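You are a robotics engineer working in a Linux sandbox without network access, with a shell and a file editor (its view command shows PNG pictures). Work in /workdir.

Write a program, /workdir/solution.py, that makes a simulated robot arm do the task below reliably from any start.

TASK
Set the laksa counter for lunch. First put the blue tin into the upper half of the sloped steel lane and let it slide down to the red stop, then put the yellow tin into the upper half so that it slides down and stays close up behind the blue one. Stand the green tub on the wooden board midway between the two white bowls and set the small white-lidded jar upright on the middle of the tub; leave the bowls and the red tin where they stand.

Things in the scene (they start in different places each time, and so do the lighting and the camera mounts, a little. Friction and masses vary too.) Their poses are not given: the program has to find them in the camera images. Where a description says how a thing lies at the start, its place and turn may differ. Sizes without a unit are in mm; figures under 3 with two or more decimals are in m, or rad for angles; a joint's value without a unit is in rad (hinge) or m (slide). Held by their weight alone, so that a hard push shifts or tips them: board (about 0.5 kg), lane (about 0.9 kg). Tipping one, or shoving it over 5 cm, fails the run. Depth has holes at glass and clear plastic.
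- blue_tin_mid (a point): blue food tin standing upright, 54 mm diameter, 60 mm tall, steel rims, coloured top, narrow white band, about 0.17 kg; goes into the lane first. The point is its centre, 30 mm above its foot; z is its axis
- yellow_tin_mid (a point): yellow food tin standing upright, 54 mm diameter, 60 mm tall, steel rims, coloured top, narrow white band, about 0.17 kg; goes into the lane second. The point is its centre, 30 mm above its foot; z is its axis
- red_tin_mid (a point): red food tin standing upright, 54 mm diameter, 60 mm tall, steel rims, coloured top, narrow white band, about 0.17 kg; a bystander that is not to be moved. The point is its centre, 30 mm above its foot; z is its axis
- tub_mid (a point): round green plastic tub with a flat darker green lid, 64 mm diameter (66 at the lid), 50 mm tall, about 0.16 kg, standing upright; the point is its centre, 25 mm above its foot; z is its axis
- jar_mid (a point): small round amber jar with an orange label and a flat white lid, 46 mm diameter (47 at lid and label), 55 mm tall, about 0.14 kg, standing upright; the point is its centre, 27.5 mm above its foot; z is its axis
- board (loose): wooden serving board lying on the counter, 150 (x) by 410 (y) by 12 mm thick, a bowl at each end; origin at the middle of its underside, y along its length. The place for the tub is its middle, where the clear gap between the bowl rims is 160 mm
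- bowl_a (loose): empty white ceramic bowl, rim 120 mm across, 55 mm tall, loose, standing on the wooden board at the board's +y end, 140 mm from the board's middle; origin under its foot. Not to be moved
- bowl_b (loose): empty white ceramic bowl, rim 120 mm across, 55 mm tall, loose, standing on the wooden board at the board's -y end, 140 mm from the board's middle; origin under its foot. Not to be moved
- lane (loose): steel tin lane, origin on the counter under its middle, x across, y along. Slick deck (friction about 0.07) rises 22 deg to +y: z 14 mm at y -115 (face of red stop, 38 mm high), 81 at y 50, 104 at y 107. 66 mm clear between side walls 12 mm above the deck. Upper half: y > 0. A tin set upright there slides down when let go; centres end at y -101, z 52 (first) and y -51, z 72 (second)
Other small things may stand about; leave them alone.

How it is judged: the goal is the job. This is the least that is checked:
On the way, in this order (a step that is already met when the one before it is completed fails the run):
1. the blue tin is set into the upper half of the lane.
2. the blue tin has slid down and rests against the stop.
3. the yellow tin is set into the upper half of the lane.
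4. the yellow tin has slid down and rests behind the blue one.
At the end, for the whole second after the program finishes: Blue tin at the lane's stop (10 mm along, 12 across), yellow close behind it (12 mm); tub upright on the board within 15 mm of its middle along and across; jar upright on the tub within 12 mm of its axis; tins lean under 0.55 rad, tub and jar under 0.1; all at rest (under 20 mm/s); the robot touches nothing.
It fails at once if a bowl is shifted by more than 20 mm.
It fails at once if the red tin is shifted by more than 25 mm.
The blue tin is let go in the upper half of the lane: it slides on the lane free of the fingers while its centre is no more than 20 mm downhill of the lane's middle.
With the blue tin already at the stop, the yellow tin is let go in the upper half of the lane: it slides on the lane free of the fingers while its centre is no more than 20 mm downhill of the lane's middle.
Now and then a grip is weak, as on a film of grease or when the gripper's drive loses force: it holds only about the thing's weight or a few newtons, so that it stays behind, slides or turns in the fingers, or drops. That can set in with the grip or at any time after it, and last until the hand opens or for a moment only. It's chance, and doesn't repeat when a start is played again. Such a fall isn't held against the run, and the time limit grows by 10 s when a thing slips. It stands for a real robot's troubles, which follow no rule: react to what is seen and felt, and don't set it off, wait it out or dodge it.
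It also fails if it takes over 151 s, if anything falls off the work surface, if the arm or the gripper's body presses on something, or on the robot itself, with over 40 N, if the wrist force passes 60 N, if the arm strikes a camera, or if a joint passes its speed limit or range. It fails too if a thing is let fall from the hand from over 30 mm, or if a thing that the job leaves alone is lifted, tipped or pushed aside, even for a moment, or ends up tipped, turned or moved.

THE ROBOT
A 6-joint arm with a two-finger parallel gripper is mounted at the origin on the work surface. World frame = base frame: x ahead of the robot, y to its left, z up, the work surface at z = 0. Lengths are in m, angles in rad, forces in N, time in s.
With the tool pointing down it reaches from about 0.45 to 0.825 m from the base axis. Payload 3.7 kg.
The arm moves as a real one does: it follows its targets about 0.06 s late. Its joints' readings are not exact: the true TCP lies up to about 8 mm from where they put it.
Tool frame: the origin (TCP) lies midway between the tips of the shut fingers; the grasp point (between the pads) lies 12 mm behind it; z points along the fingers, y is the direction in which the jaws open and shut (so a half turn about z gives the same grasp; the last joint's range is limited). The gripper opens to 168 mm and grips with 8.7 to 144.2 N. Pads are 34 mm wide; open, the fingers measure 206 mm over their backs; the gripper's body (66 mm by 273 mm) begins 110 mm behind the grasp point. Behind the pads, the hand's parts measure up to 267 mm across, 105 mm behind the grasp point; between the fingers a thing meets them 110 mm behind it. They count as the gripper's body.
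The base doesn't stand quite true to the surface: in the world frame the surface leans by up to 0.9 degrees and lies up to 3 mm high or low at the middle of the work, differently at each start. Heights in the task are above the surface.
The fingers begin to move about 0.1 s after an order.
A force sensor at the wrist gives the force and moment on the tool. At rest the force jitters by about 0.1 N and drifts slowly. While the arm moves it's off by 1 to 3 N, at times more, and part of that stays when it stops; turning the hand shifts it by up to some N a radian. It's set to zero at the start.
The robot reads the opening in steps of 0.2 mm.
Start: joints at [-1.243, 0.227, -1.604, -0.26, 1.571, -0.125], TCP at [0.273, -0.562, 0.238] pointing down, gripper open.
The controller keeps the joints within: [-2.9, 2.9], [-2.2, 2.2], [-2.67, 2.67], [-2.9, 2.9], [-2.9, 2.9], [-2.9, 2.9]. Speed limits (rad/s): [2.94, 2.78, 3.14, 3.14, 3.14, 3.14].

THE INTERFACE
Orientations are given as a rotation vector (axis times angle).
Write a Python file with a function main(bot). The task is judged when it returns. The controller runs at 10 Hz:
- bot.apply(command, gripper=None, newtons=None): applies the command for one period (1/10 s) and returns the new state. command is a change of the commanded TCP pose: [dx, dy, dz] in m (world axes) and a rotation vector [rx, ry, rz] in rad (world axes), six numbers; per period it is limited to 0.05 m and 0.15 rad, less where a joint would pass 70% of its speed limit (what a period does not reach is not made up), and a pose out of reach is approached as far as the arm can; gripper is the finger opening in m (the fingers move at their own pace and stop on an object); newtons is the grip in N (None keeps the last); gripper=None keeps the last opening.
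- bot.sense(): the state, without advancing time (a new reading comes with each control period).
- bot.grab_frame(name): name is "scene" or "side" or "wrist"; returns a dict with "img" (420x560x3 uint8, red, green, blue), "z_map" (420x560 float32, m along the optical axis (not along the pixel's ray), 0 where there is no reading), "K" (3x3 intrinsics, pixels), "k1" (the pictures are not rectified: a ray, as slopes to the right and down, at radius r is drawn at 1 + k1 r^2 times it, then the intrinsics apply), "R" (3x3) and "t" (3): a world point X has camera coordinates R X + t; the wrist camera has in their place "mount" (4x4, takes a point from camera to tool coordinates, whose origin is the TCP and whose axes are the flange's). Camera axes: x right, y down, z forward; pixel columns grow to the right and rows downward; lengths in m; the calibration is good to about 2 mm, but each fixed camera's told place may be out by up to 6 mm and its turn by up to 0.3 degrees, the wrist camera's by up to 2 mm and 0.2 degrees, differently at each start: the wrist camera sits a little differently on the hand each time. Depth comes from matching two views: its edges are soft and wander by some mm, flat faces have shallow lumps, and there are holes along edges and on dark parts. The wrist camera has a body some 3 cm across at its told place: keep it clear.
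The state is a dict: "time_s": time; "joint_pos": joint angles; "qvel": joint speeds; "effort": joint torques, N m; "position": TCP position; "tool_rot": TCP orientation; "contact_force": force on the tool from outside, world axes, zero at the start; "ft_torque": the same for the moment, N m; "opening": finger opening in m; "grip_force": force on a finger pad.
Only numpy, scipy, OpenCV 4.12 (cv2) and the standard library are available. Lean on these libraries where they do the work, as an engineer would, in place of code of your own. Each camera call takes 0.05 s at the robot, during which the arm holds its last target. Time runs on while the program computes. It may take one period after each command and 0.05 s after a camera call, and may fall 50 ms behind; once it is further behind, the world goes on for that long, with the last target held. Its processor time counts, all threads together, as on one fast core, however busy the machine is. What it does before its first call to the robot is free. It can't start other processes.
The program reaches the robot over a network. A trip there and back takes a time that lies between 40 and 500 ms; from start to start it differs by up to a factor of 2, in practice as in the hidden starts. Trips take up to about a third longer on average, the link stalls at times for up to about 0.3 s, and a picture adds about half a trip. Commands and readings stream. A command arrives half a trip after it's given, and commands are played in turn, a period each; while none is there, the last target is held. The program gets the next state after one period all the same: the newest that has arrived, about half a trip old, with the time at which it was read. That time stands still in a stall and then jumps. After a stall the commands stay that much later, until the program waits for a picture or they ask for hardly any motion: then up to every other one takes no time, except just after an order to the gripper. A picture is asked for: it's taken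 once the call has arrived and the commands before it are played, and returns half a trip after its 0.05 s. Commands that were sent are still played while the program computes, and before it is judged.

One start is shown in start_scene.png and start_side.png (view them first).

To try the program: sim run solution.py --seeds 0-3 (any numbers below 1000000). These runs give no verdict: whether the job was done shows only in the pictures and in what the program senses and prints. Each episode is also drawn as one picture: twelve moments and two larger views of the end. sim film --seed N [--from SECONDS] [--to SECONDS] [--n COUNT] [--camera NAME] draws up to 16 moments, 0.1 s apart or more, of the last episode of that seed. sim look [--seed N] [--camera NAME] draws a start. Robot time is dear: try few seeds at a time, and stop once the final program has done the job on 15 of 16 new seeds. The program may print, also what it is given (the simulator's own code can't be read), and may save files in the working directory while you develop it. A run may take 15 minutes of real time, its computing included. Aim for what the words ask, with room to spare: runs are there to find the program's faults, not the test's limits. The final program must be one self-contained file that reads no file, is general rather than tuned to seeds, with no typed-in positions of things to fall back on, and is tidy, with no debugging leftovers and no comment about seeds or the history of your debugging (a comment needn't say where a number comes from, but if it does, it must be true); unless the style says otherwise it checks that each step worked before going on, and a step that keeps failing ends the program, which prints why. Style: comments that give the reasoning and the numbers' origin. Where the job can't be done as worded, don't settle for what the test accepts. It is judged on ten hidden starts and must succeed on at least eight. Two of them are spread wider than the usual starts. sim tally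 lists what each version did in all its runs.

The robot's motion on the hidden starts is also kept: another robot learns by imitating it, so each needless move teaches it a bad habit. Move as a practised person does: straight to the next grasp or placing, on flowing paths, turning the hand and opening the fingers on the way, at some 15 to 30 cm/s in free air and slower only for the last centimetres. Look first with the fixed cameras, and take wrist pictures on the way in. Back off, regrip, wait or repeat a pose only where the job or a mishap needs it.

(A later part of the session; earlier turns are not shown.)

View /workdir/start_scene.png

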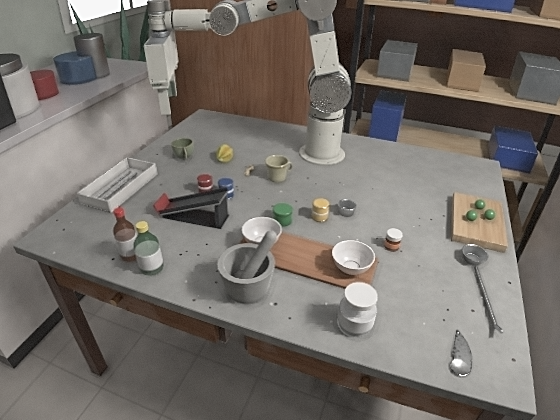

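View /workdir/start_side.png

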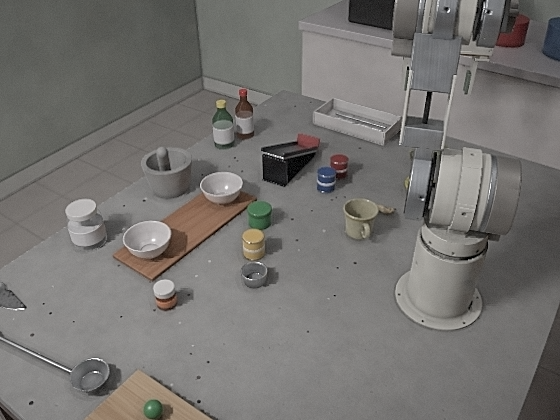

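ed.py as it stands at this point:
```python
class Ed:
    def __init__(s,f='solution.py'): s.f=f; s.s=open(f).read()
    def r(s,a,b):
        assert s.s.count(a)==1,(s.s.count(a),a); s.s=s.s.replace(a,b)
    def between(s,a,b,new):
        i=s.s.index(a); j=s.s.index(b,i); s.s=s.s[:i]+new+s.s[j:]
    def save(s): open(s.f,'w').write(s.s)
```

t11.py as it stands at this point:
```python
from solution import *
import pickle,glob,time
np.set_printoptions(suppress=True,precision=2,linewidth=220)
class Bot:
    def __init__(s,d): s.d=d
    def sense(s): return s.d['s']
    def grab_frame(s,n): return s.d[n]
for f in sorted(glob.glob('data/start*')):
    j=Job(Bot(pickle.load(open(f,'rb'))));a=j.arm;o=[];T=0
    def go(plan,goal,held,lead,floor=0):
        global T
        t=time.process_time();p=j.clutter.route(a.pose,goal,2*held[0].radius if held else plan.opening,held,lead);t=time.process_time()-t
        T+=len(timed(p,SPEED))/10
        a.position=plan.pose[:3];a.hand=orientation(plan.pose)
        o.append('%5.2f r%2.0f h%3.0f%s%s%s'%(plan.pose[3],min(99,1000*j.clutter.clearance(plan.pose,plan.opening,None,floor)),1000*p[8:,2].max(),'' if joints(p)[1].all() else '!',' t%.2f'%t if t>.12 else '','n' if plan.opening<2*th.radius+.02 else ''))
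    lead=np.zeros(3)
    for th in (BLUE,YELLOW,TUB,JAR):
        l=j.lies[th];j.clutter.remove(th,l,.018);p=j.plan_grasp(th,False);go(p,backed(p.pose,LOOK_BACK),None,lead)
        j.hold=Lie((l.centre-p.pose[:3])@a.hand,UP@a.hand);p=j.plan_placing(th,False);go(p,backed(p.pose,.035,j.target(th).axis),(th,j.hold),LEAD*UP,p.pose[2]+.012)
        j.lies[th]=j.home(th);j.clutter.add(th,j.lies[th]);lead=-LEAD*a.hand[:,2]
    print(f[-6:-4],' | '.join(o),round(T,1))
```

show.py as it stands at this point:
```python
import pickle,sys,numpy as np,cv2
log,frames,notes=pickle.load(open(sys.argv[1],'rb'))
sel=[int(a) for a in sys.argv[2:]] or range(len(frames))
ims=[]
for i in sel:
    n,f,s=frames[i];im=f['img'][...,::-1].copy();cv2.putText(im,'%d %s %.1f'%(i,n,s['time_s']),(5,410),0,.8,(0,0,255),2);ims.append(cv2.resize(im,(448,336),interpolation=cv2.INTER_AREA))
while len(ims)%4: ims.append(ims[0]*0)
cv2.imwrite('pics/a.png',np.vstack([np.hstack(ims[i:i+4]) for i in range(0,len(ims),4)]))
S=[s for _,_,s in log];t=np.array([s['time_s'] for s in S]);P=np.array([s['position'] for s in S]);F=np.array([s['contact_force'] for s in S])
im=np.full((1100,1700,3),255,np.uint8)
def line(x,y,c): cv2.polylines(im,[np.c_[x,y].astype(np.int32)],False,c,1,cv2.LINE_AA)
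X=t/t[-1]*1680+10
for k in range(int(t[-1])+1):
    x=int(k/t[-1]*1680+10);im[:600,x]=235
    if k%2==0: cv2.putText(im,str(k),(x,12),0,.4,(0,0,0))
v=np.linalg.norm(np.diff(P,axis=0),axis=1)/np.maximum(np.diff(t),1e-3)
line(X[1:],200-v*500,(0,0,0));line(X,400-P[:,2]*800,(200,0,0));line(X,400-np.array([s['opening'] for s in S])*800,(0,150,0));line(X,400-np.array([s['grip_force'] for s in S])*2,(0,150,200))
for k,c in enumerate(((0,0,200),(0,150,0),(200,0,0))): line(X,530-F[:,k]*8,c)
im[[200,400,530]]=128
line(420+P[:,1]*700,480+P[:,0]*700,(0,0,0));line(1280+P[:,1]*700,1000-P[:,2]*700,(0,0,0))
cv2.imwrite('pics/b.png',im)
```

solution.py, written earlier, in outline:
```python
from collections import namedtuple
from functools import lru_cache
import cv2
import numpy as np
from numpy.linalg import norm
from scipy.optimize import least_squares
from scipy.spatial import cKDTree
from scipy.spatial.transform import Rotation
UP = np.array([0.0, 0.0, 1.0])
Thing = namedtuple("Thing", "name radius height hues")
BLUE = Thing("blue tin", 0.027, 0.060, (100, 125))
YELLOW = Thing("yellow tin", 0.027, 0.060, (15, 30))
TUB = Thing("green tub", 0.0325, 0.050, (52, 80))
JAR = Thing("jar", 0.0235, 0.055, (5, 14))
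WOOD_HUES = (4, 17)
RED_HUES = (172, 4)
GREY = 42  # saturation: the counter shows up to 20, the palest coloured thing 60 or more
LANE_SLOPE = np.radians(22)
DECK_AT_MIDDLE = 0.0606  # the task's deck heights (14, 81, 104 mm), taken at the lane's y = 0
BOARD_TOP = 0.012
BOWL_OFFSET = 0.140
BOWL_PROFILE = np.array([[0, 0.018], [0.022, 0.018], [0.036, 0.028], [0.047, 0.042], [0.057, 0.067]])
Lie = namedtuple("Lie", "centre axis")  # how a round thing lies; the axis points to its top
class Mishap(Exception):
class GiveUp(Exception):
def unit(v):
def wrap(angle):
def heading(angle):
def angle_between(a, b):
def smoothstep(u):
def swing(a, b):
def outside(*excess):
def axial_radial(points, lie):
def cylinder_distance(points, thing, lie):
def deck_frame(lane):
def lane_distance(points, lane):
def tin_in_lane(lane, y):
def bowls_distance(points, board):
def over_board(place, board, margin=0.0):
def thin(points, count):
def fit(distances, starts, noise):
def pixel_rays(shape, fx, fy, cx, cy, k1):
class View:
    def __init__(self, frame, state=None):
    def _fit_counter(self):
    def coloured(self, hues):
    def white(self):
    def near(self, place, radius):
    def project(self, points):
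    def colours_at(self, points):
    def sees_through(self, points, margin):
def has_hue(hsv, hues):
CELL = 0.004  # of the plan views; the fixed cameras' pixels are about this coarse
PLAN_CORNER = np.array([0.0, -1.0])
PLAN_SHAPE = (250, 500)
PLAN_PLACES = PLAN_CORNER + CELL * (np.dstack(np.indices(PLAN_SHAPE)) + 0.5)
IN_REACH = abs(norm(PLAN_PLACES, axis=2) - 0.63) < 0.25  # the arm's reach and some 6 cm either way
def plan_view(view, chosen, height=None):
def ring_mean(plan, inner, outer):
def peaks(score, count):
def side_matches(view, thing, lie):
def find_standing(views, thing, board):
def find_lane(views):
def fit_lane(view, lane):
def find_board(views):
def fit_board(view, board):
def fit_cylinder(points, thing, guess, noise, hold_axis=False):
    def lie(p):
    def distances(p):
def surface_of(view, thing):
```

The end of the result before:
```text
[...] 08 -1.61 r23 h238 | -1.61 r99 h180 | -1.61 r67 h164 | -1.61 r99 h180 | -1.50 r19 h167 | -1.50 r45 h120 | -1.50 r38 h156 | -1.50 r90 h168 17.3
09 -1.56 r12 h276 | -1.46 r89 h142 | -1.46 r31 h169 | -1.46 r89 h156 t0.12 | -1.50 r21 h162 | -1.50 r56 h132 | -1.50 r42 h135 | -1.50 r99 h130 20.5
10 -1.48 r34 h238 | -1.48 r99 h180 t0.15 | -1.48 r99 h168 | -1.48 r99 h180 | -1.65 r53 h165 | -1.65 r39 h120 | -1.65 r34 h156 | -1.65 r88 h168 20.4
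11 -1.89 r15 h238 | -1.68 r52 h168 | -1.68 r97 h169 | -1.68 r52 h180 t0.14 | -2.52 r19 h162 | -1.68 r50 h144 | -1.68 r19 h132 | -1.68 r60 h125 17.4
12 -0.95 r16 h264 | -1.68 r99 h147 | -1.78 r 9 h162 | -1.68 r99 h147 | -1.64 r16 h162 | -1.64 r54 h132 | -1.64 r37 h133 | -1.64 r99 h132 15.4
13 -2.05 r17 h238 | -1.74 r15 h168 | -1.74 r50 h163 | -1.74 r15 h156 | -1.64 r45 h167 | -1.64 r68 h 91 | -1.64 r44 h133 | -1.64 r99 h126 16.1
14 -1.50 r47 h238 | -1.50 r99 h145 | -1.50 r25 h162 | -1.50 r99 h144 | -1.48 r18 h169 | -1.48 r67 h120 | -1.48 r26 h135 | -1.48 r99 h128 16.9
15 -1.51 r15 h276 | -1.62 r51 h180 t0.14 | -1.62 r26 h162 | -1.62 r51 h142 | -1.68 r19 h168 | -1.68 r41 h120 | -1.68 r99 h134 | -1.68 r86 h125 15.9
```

```bash
cd /workdir; python3 - <<'E'
from ed import Ed
e=Ed()
e.r("    def __init__(self, views):\n        parts","    def __init__(self, views, pose, opening):\n        parts")
e.r("        self.points = np.vstack(parts)\n","""        points = np.vstack(parts)
        self.points = points[hand_distance((points - pose[:3]) @ orientation(pose), opening) > 0.06]  # not the hand
""")
e.r("Clutter(views)",'Clutter(views, self.arm.pose, self.arm.state["opening"])')
e.save()
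E
OPENBLAS_NUM_THREADS=1 python3 t11.py | cut -c1-20 | tr '\n' ' '; cat > quiet.py <<'E'

AUDIT = True
_say = say
def say(*a):
    global VERBOSE
    VERBOSE = not any(k in a[0] for k in ('route', 'grip', 'see', 'plan')) or ('plan' in a[0] and a[-1] < 14); _say(*a)
E
cat solution.py dbg_tail.py quiet.py > dbg.py; sim run dbg.py --seeds 12,20,21,22; sim tally | tail -2
```

```text
00 -0.25 r17 h238 |  01 -1.61 r61 h238 |  02 -1.71 r36 h238 |  03 -1.66 r75 h238 |  04 -1.67 r25 h238 |  05 -1.70 r18 h238 |  06 -1.55 r15 h238 |  07 -1.47 r92 h238 |  08 -1.61 r23 h238 |  09 -1.56 r12 h238 |  10 -1.48 r34 h238 |  11 -1.89 r15 h238 |  12 -0.95 r16 h238 |  13 -2.05 r17 h238 |  14 -1.50 r47 h238 |  15 -1.51 r15 h238 |  seed 12: ran (40.53 s, 0.94 s of it while the program computed)
  peaks (forces smoothed over 0.04 s; joint_speed as a share of its limit): {'wrist_N': 10.91, 'joint_speed': 0.35}
  printed:
    [9.1] hold [-1.2 -2.7 -6.9] [-0.012  0.01  -1.   ]
    [10.4]   release Fz [-2.4 -1.4 -1.4 -1.2 -1.3 -1.7 -1.7 -0. ]
    [10.4]   plan [ 0.466  0.31   0.02  -1.683  0.    -0.   ] open 82.0 room 12.2
    [12.3] is_home blue tin True [-4.8 -3.8  0. ] 0.009
    [12.3]   plan [ 0.465  0.307  0.02  -1.683  0.    -0.   ] open 82.0 room 12.3
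    [15.7] hold [ 0.  -0.2 -9. ] [ 0.001  0.017 -1.   ]
    [17.1]   release Fz [-2.2 -3.1 -2.2 -1.6 -2.  -1.9 -2.   0.2]
    [19.4] confirm yellow tin eye [1.5 0.4 0.9] [-0.4 -6.9 -3. ] 1.0
    [23.6] hold [ 0.3  0.2 -4.6] [ 0.001  0.019 -1.   ]
    [24.9]   release Fz [-1.4 -4.2 -2.5 -1.9 -1.6 -1.7 -0.6  0.6]
    [31.2] hold [-0.4 -0.7 -5.6] [-0.01   0.016 -1.   ]
    [31.2] is_home green tub True [ 0.7 -0.8 -0.1] 0.0
    [32.5]   release Fz [-1.3 -2.8 -2.5 -1.2 -1.3 -1.6  3.2  0.1]
    [33.6] is_home jar True [ 1.1 -0.7  0.1] 0.008
    The counter is set.
    t_end 33.6417
    AUDIT blue tin (array([-2.9, -0.9, -0.1]), 0.4)
    AUDIT yellow tin (array([ 5. , -1.2, -0. ]), 0.39)
    AUDIT tub [-2.1 -0.8  0.1] jar [ 1.9  2.1 -0.1]
    /workdir/data/run_179372.pkl
seed 20: ran (42.54 s, 0.21 s of it while the program computed)
  peaks (forces smoothed over 0.04 s; joint_speed as a share of its limit): {'wrist_N': 7.65, 'joint_speed': 0.37}
  printed:
    [7.5] hold [-0.2 -1.2 -8.3] [-0.002  0.013 -1.   ]
    [8.8]   release Fz [-2.  -2.4 -1.  -1.1 -1.5 -2.  -0.9  0.5]
    [11.8] confirm blue tin eye [1.5 0.4 0.9] [ -3.6 -14.5   1.2] 1.0
    [16.3] hold [ 0.1  0.5 -8.7] [ 0.002  0.019 -1.   ]
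    [17.6]   release Fz [-2.  -1.5 -0.6 -0.6 -0.6 -0.8 -1.   0.6]
    [21.1] confirm yellow tin eye [1.5 0.4 0.9] [ -0.7 -10.6   2.1] 1.0
    [24.5] hold [-0.8  0.  -3.2] [-0.01   0.015 -1.   ]
    [25.7]   release Fz [-1.3 -2.8 -2.  -1.1 -1.3 -1.4  1.7  0.2]
    [33.4] hold [ 0.   0.5 -5.6] [-0.001  0.014 -1.   ]
    [33.4] is_home green tub True [ 0.3 -0.3  0.3] 0.0
    [34.6]   release Fz [-2.3 -2.9 -1.9 -1.8 -1.5 -1.4 -1.8  0. ]
    [35.7] is_home jar True [-0.1  0.2  0.2] 0.002
    The counter is set.
    t_end 35.7083
    AUDIT blue tin (array([-0.1,  0.8,  0.8]), 0.38)
    AUDIT yellow tin (array([ 1.8, -0.8,  0.3]), 0.39)
    AUDIT tub [-1.1  1.1  0.3] jar [ 0.3 -1.7  0.3]
    /workdir/data/run_179417.pkl
seed 21: ran (50.65 s, 1.1 s of it while the program computed)
  peaks (forces smoothed over 0.04 s; joint_speed as a share of its limit): {'wrist_N': 8.17, 'joint_speed': 0.41}
  printed:
    blue tin: it slipped out of the fingers
    [8.9] is_home blue tin False [-50.2 765.1 -21.8] 0.384
    [8.9]   plan [ 0.539  0.371  0.023 -1.378 -0.245 -0.048] open 82.0 room 13.6
    [8.9]   plan [ 0.539  0.371  0.023 -1.378 -0.245 -0.048] open 82.0 room 13.6
    [14.9] hold [-0.3  1.2 -6.2] [ 0.241 -0.003 -0.97 ]
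    [16.0]   release Fz [-2.9 -4.  -3.4 -2.3 -1.6 -1.9  3.   0.6]
    [17.7] is_home blue tin True [4.  0.7 0.7] 0.007
    [25.0] hold [-0.7  0.2 -7.8] [-0.001 -0.007 -1.   ]
    [26.2]   release Fz [-2.8 -2.  -2.5 -2.3 -2.  -1.7 -1.9  0.2]
    [27.9] is_home yellow tin True [ 1.3 -2.5  0.3] 0.005
    [32.9] hold [ 0.7 -0.8 -4.3] [-0.012 -0.003 -1.   ]
    [34.0]   release Fz [-1.7 -2.9 -2.5 -1.3 -1.7 -2.   7.9  0. ]
    [41.0] hold [-0.5  0.2 -6. ] [-0.016  0.001 -1.   ]
    [41.0] is_home green tub True [-0.5  0.5 -0. ] 0.0
    [42.1]   release Fz [-0.5 -3.  -2.5 -1.5 -1.6 -1.8 -1.4  0.5]
    [43.1] is_home jar True [ 0.5 -0.6  0.1] 0.005
    The counter is set.
    t_end 43.1417
    AUDIT blue tin (array([0.4, 0.9, 0.6]), 0.39)
    AUDIT yellow tin (array([ 1.4, -0.2,  0.3]), 0.38)
    AUDIT tub [0.3 1.5 0.1] jar [ 0.3 -1.2 -0. ]
    /workdir/data/run_179638.pkl
seed 22: ran (41.52 s, 0.51 s of it while the program computed)
  peaks (forces smoothed over 0.04 s; joint_speed as a share of its limit): {'wrist_N': 8.36, 'joint_speed': 0.35}
  printed:
    [8.4] hold [-1.2  0.6 -7.7] [-0.002  0.001 -1.   ]
    [9.8]   release Fz [-3.  -3.2 -1.9 -1.7 -1.6 -2.3 -2.2  0.4]
    [11.6] is_home blue tin True [ 0.5 -5.2 -2. ] 0.01
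    [14.9] hold [ 0.1  0.3 -9.8] [ 0.001  0.006 -1.   ]
    [16.3]   release Fz [-3.1 -3.2 -2.  -1.6 -1.8 -1.9  0.5 -0.2]
    [18.9] confirm yellow tin eye [1.5 0.4 0.8] [-11.   -6.9  -0.3] 1.0
    [23.5] hold [-0.7  0.4 -5.3] [-0.004  0.001 -1.   ]
    [25.0]   release Fz [-2.4 -2.  -2.  -2.5 -2.  -2.1  0.5  0.5]
    [31.8] hold [-0.9 -0.4 -6.7] [-0.009  0.003 -1.   ]
    [31.8] is_home green tub True [ 2.4  0.4 -0.1] 0.0
    [33.0]   release Fz [-1.1 -2.9 -2.1 -1.2 -0.9 -0.8 -1.6  0.4]
    [34.2] is_home jar True [-1.1  0.6  0. ] 0.005
    The counter is set.
    t_end 34.2
    AUDIT blue tin (array([ 1.1, -0.6, -0.1]), 0.38)
    AUDIT yellow tin (array([-2.4, -0.8,  0. ]), 0.38)
    AUDIT tub [-1.1  0.6 -0.1] jar [ 1.8  1.  -0.1]
    /workdir/data/run_179392.pkl
seed 12 drawn, picture: /workdir/pics/film_27_12.png
seed 20 drawn, picture: /workdir/pics/film_27_20.png
seed 21 drawn, picture: /workdir/pics/film_27_21.png
seed 22 drawn, picture: /workdir/pics/film_27_22.png
4 run
version 8, dbg.py: 4 runs, on seeds 12,20-22; peak wrist force 11 N, highest fall 5 mm, largest shift of a thing to be left alone 0 mm
The program as it stands hasn't run.
```

```bash
cd /workdir; cat > t12.py <<'E'
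from solution import *
import pickle
np.set_printoptions(suppress=True,precision=3,linewidth=220)
log,frames,notes=pickle.load(open('data/run_179638.pkl','rb'))
print('\n'.join(notes[:16]))
for c,g,s in log:
    if 6.2<s['time_s']<7.9: print('%.2f'%s['time_s'],g,(s['position']*1000).round(1),s['contact_force'].round(1),round(s['opening'],4),round(s['grip_force'],1))
for i in (2,3,4):
    v=View(*frames[i][1:]);p=Clutter._tops(v);l=Lie(np.array([.539,.371,.03]),UP);d=cylinder_distance(p,BLUE,l);print(i,thin(p[(d>.007)&(d<.03)],8))
E
python3 t12.py; python3 show.py data/run_179417.pkl 0; cp pics/b.png pics/c.png; python3 show.py data/run_179638.pkl 1 2 3 4
```

View /workdir/pics/a.png

View /workdir/pics/c.png

```text
[0.8]   plan [ 0.542  0.37   0.02  -1.692  0.    -0.   ] open 82.0 room 18.7
[0.8]   route top 238.0
[5.1] see blue tin [0.5416 0.372  0.0303] [0. 0. 1.]
[5.1]   plan [ 0.542  0.372  0.02  -1.692  0.    -0.   ] open 82.0 room 23.5
[6.5] grip True 53.6 20.0
[6.5]   plan [ 0.607 -0.245  0.102 -1.692  0.381 -0.046] open 82.0 room 92.9
[6.6]   route top 180.0
[7.9]   route top 159.5
[8.9] see blue tin [0.5391 0.3713 0.0303] [0. 0. 1.]
[8.9] is_home blue tin False [-50.2 765.1 -21.8] 0.384
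[8.9]   plan [ 0.539  0.371  0.023 -1.378 -0.245 -0.048] open 82.0 room 13.6
[8.9]   plan [ 0.539  0.371  0.023 -1.378 -0.245 -0.048] open 82.0 room 13.6
[10.7] grip True 53.6 20.0
[10.7]   plan [ 0.607 -0.246  0.105 -1.692  0.133 -0.016] open 82.0 room 101.2
[10.8]   route top 264.0
[14.9] hold [-0.3  1.2 -6.2] [ 0.241 -0.003 -0.97 ]
6.23 None [542.  371.4  26.1] [-0.1 -0.1 -0.5] 0.0819 0.0
6.33 None [541.8 371.5  25.8] [-0.3 -0.4 -0.3] 0.0785 0.0
6.43 None [541.9 371.6  26. ] [ 0.1 -0.  -0.3] 0.0638 0.0
6.53 None [541.9 371.6  26. ] [-0.1 -0.4  0.6] 0.0536 20.0
6.74 None [541.9 371.6  26. ] [-0.7 -0.5  0.6] 0.0536 20.0
6.83 None [541.9 371.6  26.1] [ 0.2  0.1 -1.4] 0.0536 20.0
6.94 None [540.4 370.8  28.2] [ 0.5  0.3 -3.8] 0.0536 20.0
7.04 None [539.4 370.3  37.3] [ 1.   0.5 -4.6] 0.0536 20.0
7.14 None [539.8 370.5  55.4] [ 1.1  1.3 -5.4] 0.0533 19.9
7.24 None [540.2 370.5  80.4] [ 1.2  1.4 -2.1] 0.0281 0.0
7.33 None [540.9 368.  106.9] [ 1.3  0.  -0.5] 0.0053 0.0
7.43 None [542.9 360.9 134.8] [-0.5 -2.   2.4] 0.0006 0.0
7.54 None [546.9 355.  148. ] [ 1.3 -0.9  2.8] 0.0004 0.0
7.64 None [543.7 350.4 146.9] [-0.1 -0.6 -0.8] 0.0004 0.0
2 []
3 []
4 []
```

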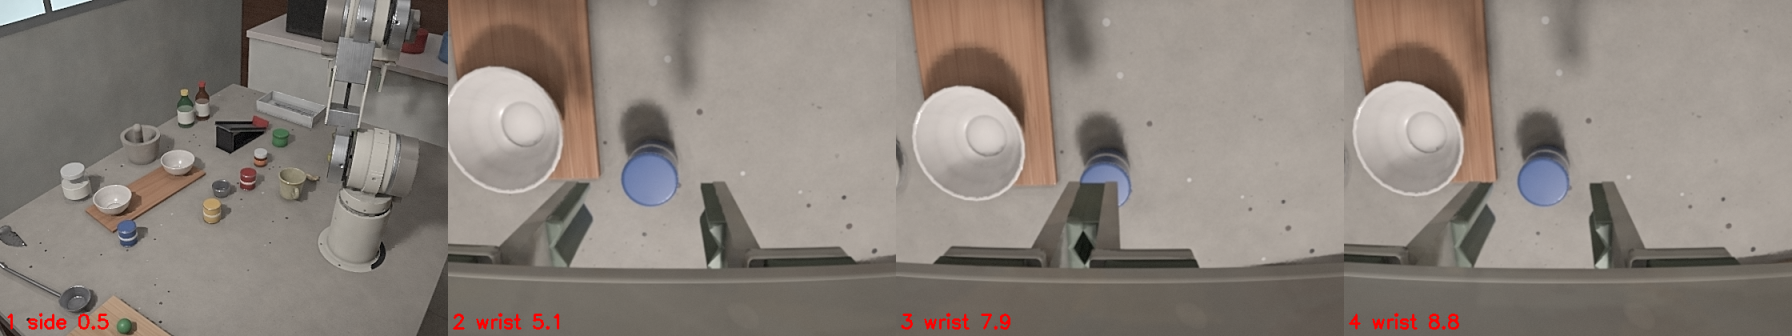

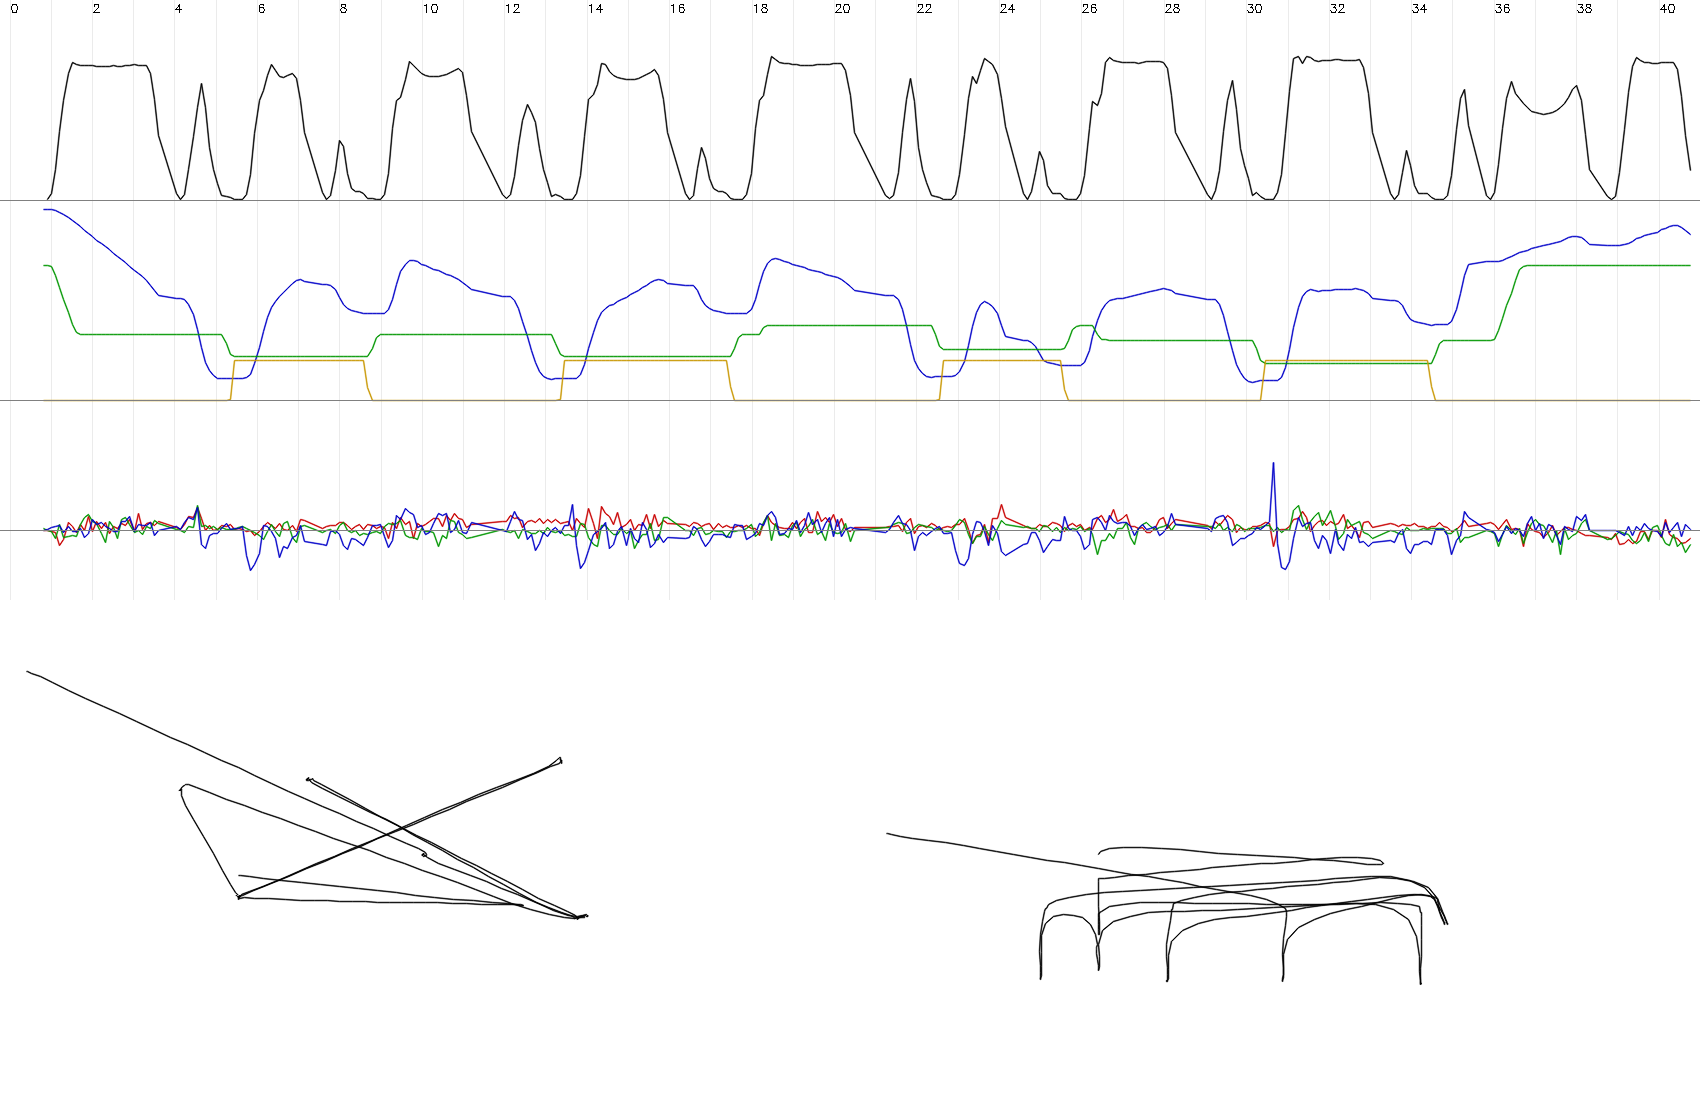

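```bash
cd /workdir; python3 - <<'E'
from ed import Ed
e=Ed()
e.r('''    def _tops(view):
        points = view.points[view.height > BOARD_TOP + 3 * view.noise]  # the fingertips stay above the board
''','''    def _tops(view, chosen=True):
        points = view.points[chosen & (view.height > BOARD_TOP + 3 * view.noise)]  # fingertips stay above the board
''')
e.r('''        self.points = np.vstack([self.points[kept], self._tops(view)])
''','''        # Fingers that are still opening aren't where the reading puts them, so leave out their whole stroke.
        off_fingers = (abs(view.in_tool[:, :2]) > [PAD_HALF + 0.01, 0.11]).any(1) | (view.in_tool[:, 2] > 0.01)
        self.points = np.vstack([self.points[kept], self._tops(view, off_fingers)])
''')
e.r('''            unchecked = thing if view and self.tried(self.transfer, thing) else None
            if not unchecked:
                self.mend(thing)
''','''            if not (view and self.tried(self.transfer, thing)):
                self.mend(thing, checked_later=True)
            previous = thing
''')
e.r("        unchecked = None\n","        previous = None\n")
e.r("if unchecked and not self.confirmed(unchecked, view):","if previous and not self.confirmed(previous, view):")
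e.r("                self.mend(unchecked)\n                view","                self.mend(previous)\n                view")
e.r('''        if unchecked and not self.confirmed(unchecked, self.arm.look()):
            self.mend(unchecked)
''','''        if not self.confirmed(JAR, self.arm.look()):
            self.mend(JAR)
''')
e.r('''    def mend(self, thing):
        """Find the thing, wherever it has got to, and keep at it until the wrist camera sees it at home."""''','''    def mend(self, thing, checked_later=False):
        """Find the thing, wherever it has got to, and keep at it until it's at home."""''')
e.r('''                if tries_left:
                    self.transfer(thing)
''','''                if tries_left and self.transfer(thing) and checked_later:
                    return
''')
e.r('''        if lie and self.is_home(thing, lie):
            return True
        for camera in ("scene", "side"):
''','''        if lie and self.is_home(thing, lie):
            return True
        for camera in () if thing is JAR else ("scene", "side"):  # the wrist camera is right above the jar
''')
e.save()
E
python3 - <<'E'
from solution import *
import pickle
log,frames,notes=pickle.load(open('data/run_179638.pkl','rb'));v=View(*frames[4][1:])
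off=(abs(v.in_tool[:, :2]) > [PAD_HALF + 0.01, 0.11]).any(1) | (v.in_tool[:, 2] > 0.01)
print('high points before/after mask',(v.height>.1).sum(),((v.height>.1)&off).sum())
E
cat > slid.py <<'E'

AT = {BLUE: .5}; AUDIT = True
# dev test: grip higher than the program believes, as if the thing had slid down
SL = {YELLOW: .018, TUB: .014, JAR: .022}; _take = Job.take
def take(self, thing):
    d = SL.pop(thing, 0); ci = self.arm.close_in
    self.arm.close_in = lambda g, *a: ci(backed(g, d), *a)
    try: _take(self, thing)
    finally: del self.arm.close_in
Job.take = take
E
cat solution.py dbg_tail.py drop.py slid.py > dbg.py; sim run dbg.py --seeds 7; sim tally | tail -2
```

```text
high points before/after mask 537 0
seed 7: ran (48.45 s, 0.71 s of it while the program computed)
  peaks (forces smoothed over 0.04 s; joint_speed as a share of its limit): {'wrist_N': 8.53, 'joint_speed': 0.41}
  printed:
    [0.9]   plan [ 0.458 -0.406  0.02  -1.466  0.    -0.   ] open 82.0 room 91.7
    [2.8] see blue tin [ 0.4634 -0.4195  0.0303] [0. 0. 1.]
    [2.8]   plan [ 0.463 -0.42   0.02  -1.466  0.    -0.   ] open 82.0 room 82.5
    [4.3]   plan [ 0.517  0.367  0.102 -1.466  0.382  0.04 ] open 82.0 room 1000.0
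    [6.0] TEST drop
    blue tin: it slipped out of the fingers
    [9.2] see blue tin [0.4804 0.0513 0.0305] [0. 0. 1.]
    [9.2] is_home blue tin False [ -52.  -167.1  -21.7] 0.384
    [9.2]   plan [ 0.48   0.051  0.02  -0.838  0.    -0.   ] open 82.0 room 13.9
    [9.2]   plan [ 0.48   0.051  0.02  -0.838  0.    -0.   ] open 82.0 room 13.9
    [11.2]   plan [ 0.517  0.367  0.102 -1.466  0.382  0.04 ] open 82.0 room 1000.0
    [13.8] hold [-1.6  0.6 -8.4] [ 0.001  0.02  -1.   ]
    [13.8]   plan [ 0.521  0.367  0.103 -1.466  0.379  0.058] open 82.0 room 1000.0
    [15.1]   plan [ 0.434 -0.11   0.02  -1.47   0.    -0.   ] open 82.0 room 37.0
    [18.0] see yellow tin [ 0.4388 -0.1172  0.0304] [0. 0. 1.]
    [18.3] confirm blue tin eye [1.5 0.3 0.8] [-6.8 -7.7  3.2] 1.0
    [18.3]   plan [ 0.439 -0.117  0.02  -1.47   0.    -0.   ] open 82.0 room 40.7
    [19.7]   plan [ 0.52   0.369  0.102 -1.47   0.382  0.039] open 82.0 room 1000.0
    [22.8] hold [-1.7 -1.7 10.4] [ 0.014  0.009 -1.   ]
    [22.8]   plan [ 0.52   0.355  0.12  -1.466  0.367  0.047] open 82.0 room 221.4
    [23.8]   plan [ 0.334  0.302  0.02  -1.645  0.    -0.   ] open 93.0 room 38.0
    [25.8] see green tub [0.3335 0.2991 0.025 ] [0. 0. 1.]
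    [25.8] is_home yellow tin True [-4.  -4.2 -1.4] 0.01
    [25.8]   plan [ 0.333  0.299  0.02  -1.645  0.    -0.   ] open 93.0 room 36.4
    [27.3]   plan [ 0.591 -0.087  0.032 -1.645  0.    -0.   ] open 93.0 room 62.9
    [30.3] hold [-0.9 -1.2  9.7] [ 0.023  0.009 -1.   ]
    [30.4]   plan [ 0.598 -0.085  0.047 -1.645 -0.022  0.01 ] open 93.0 room 68.5
    [31.4]   plan [ 0.302  0.39   0.02  -1.645  0.    -0.   ] open 75.0 room 31.7
    [34.6] see jar [0.3042 0.387  0.0276] [0. 0. 1.]
    [34.9]   plan [ 0.304  0.387  0.02  -1.645  0.    -0.   ] open 75.0 room 28.4
    [36.3]   plan [ 0.599 -0.085  0.082 -1.645  0.    -0.   ] open 75.0 room 102.5
    [39.5] hold [ 0.1 -0.7 16.6] [ 0.022  0.01  -1.   ]
    [39.5] is_home green tub True [1.  0.1 0. ] 0.0
    [39.5]   plan [ 0.6   -0.084  0.106 -1.645 -0.021  0.011] open 75.0 room 119.9
    [41.6] is_home jar True [ 0.6 -0.1  0.1] 0.005
    The counter is set.
    t_end 41.6167
    AUDIT blue tin (array([ 2.2, -1.4, -0.2]), 0.39)
    AUDIT yellow tin (array([-3.8, -1. , -0.1]), 0.4)
    AUDIT tub [0.9 2.  0.1] jar [ 1.6 -1.6 -0.1]
    /workdir/data/run_183504.pkl
seed 7 drawn, picture: /workdir/pics/film_28_7.png
1 run
version 9, dbg.py: 1 runs, on seeds 7; peak wrist force 8 N, highest fall 78 mm, largest shift of a thing to be left alone 0 mm
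The program as it stands hasn't run.
```

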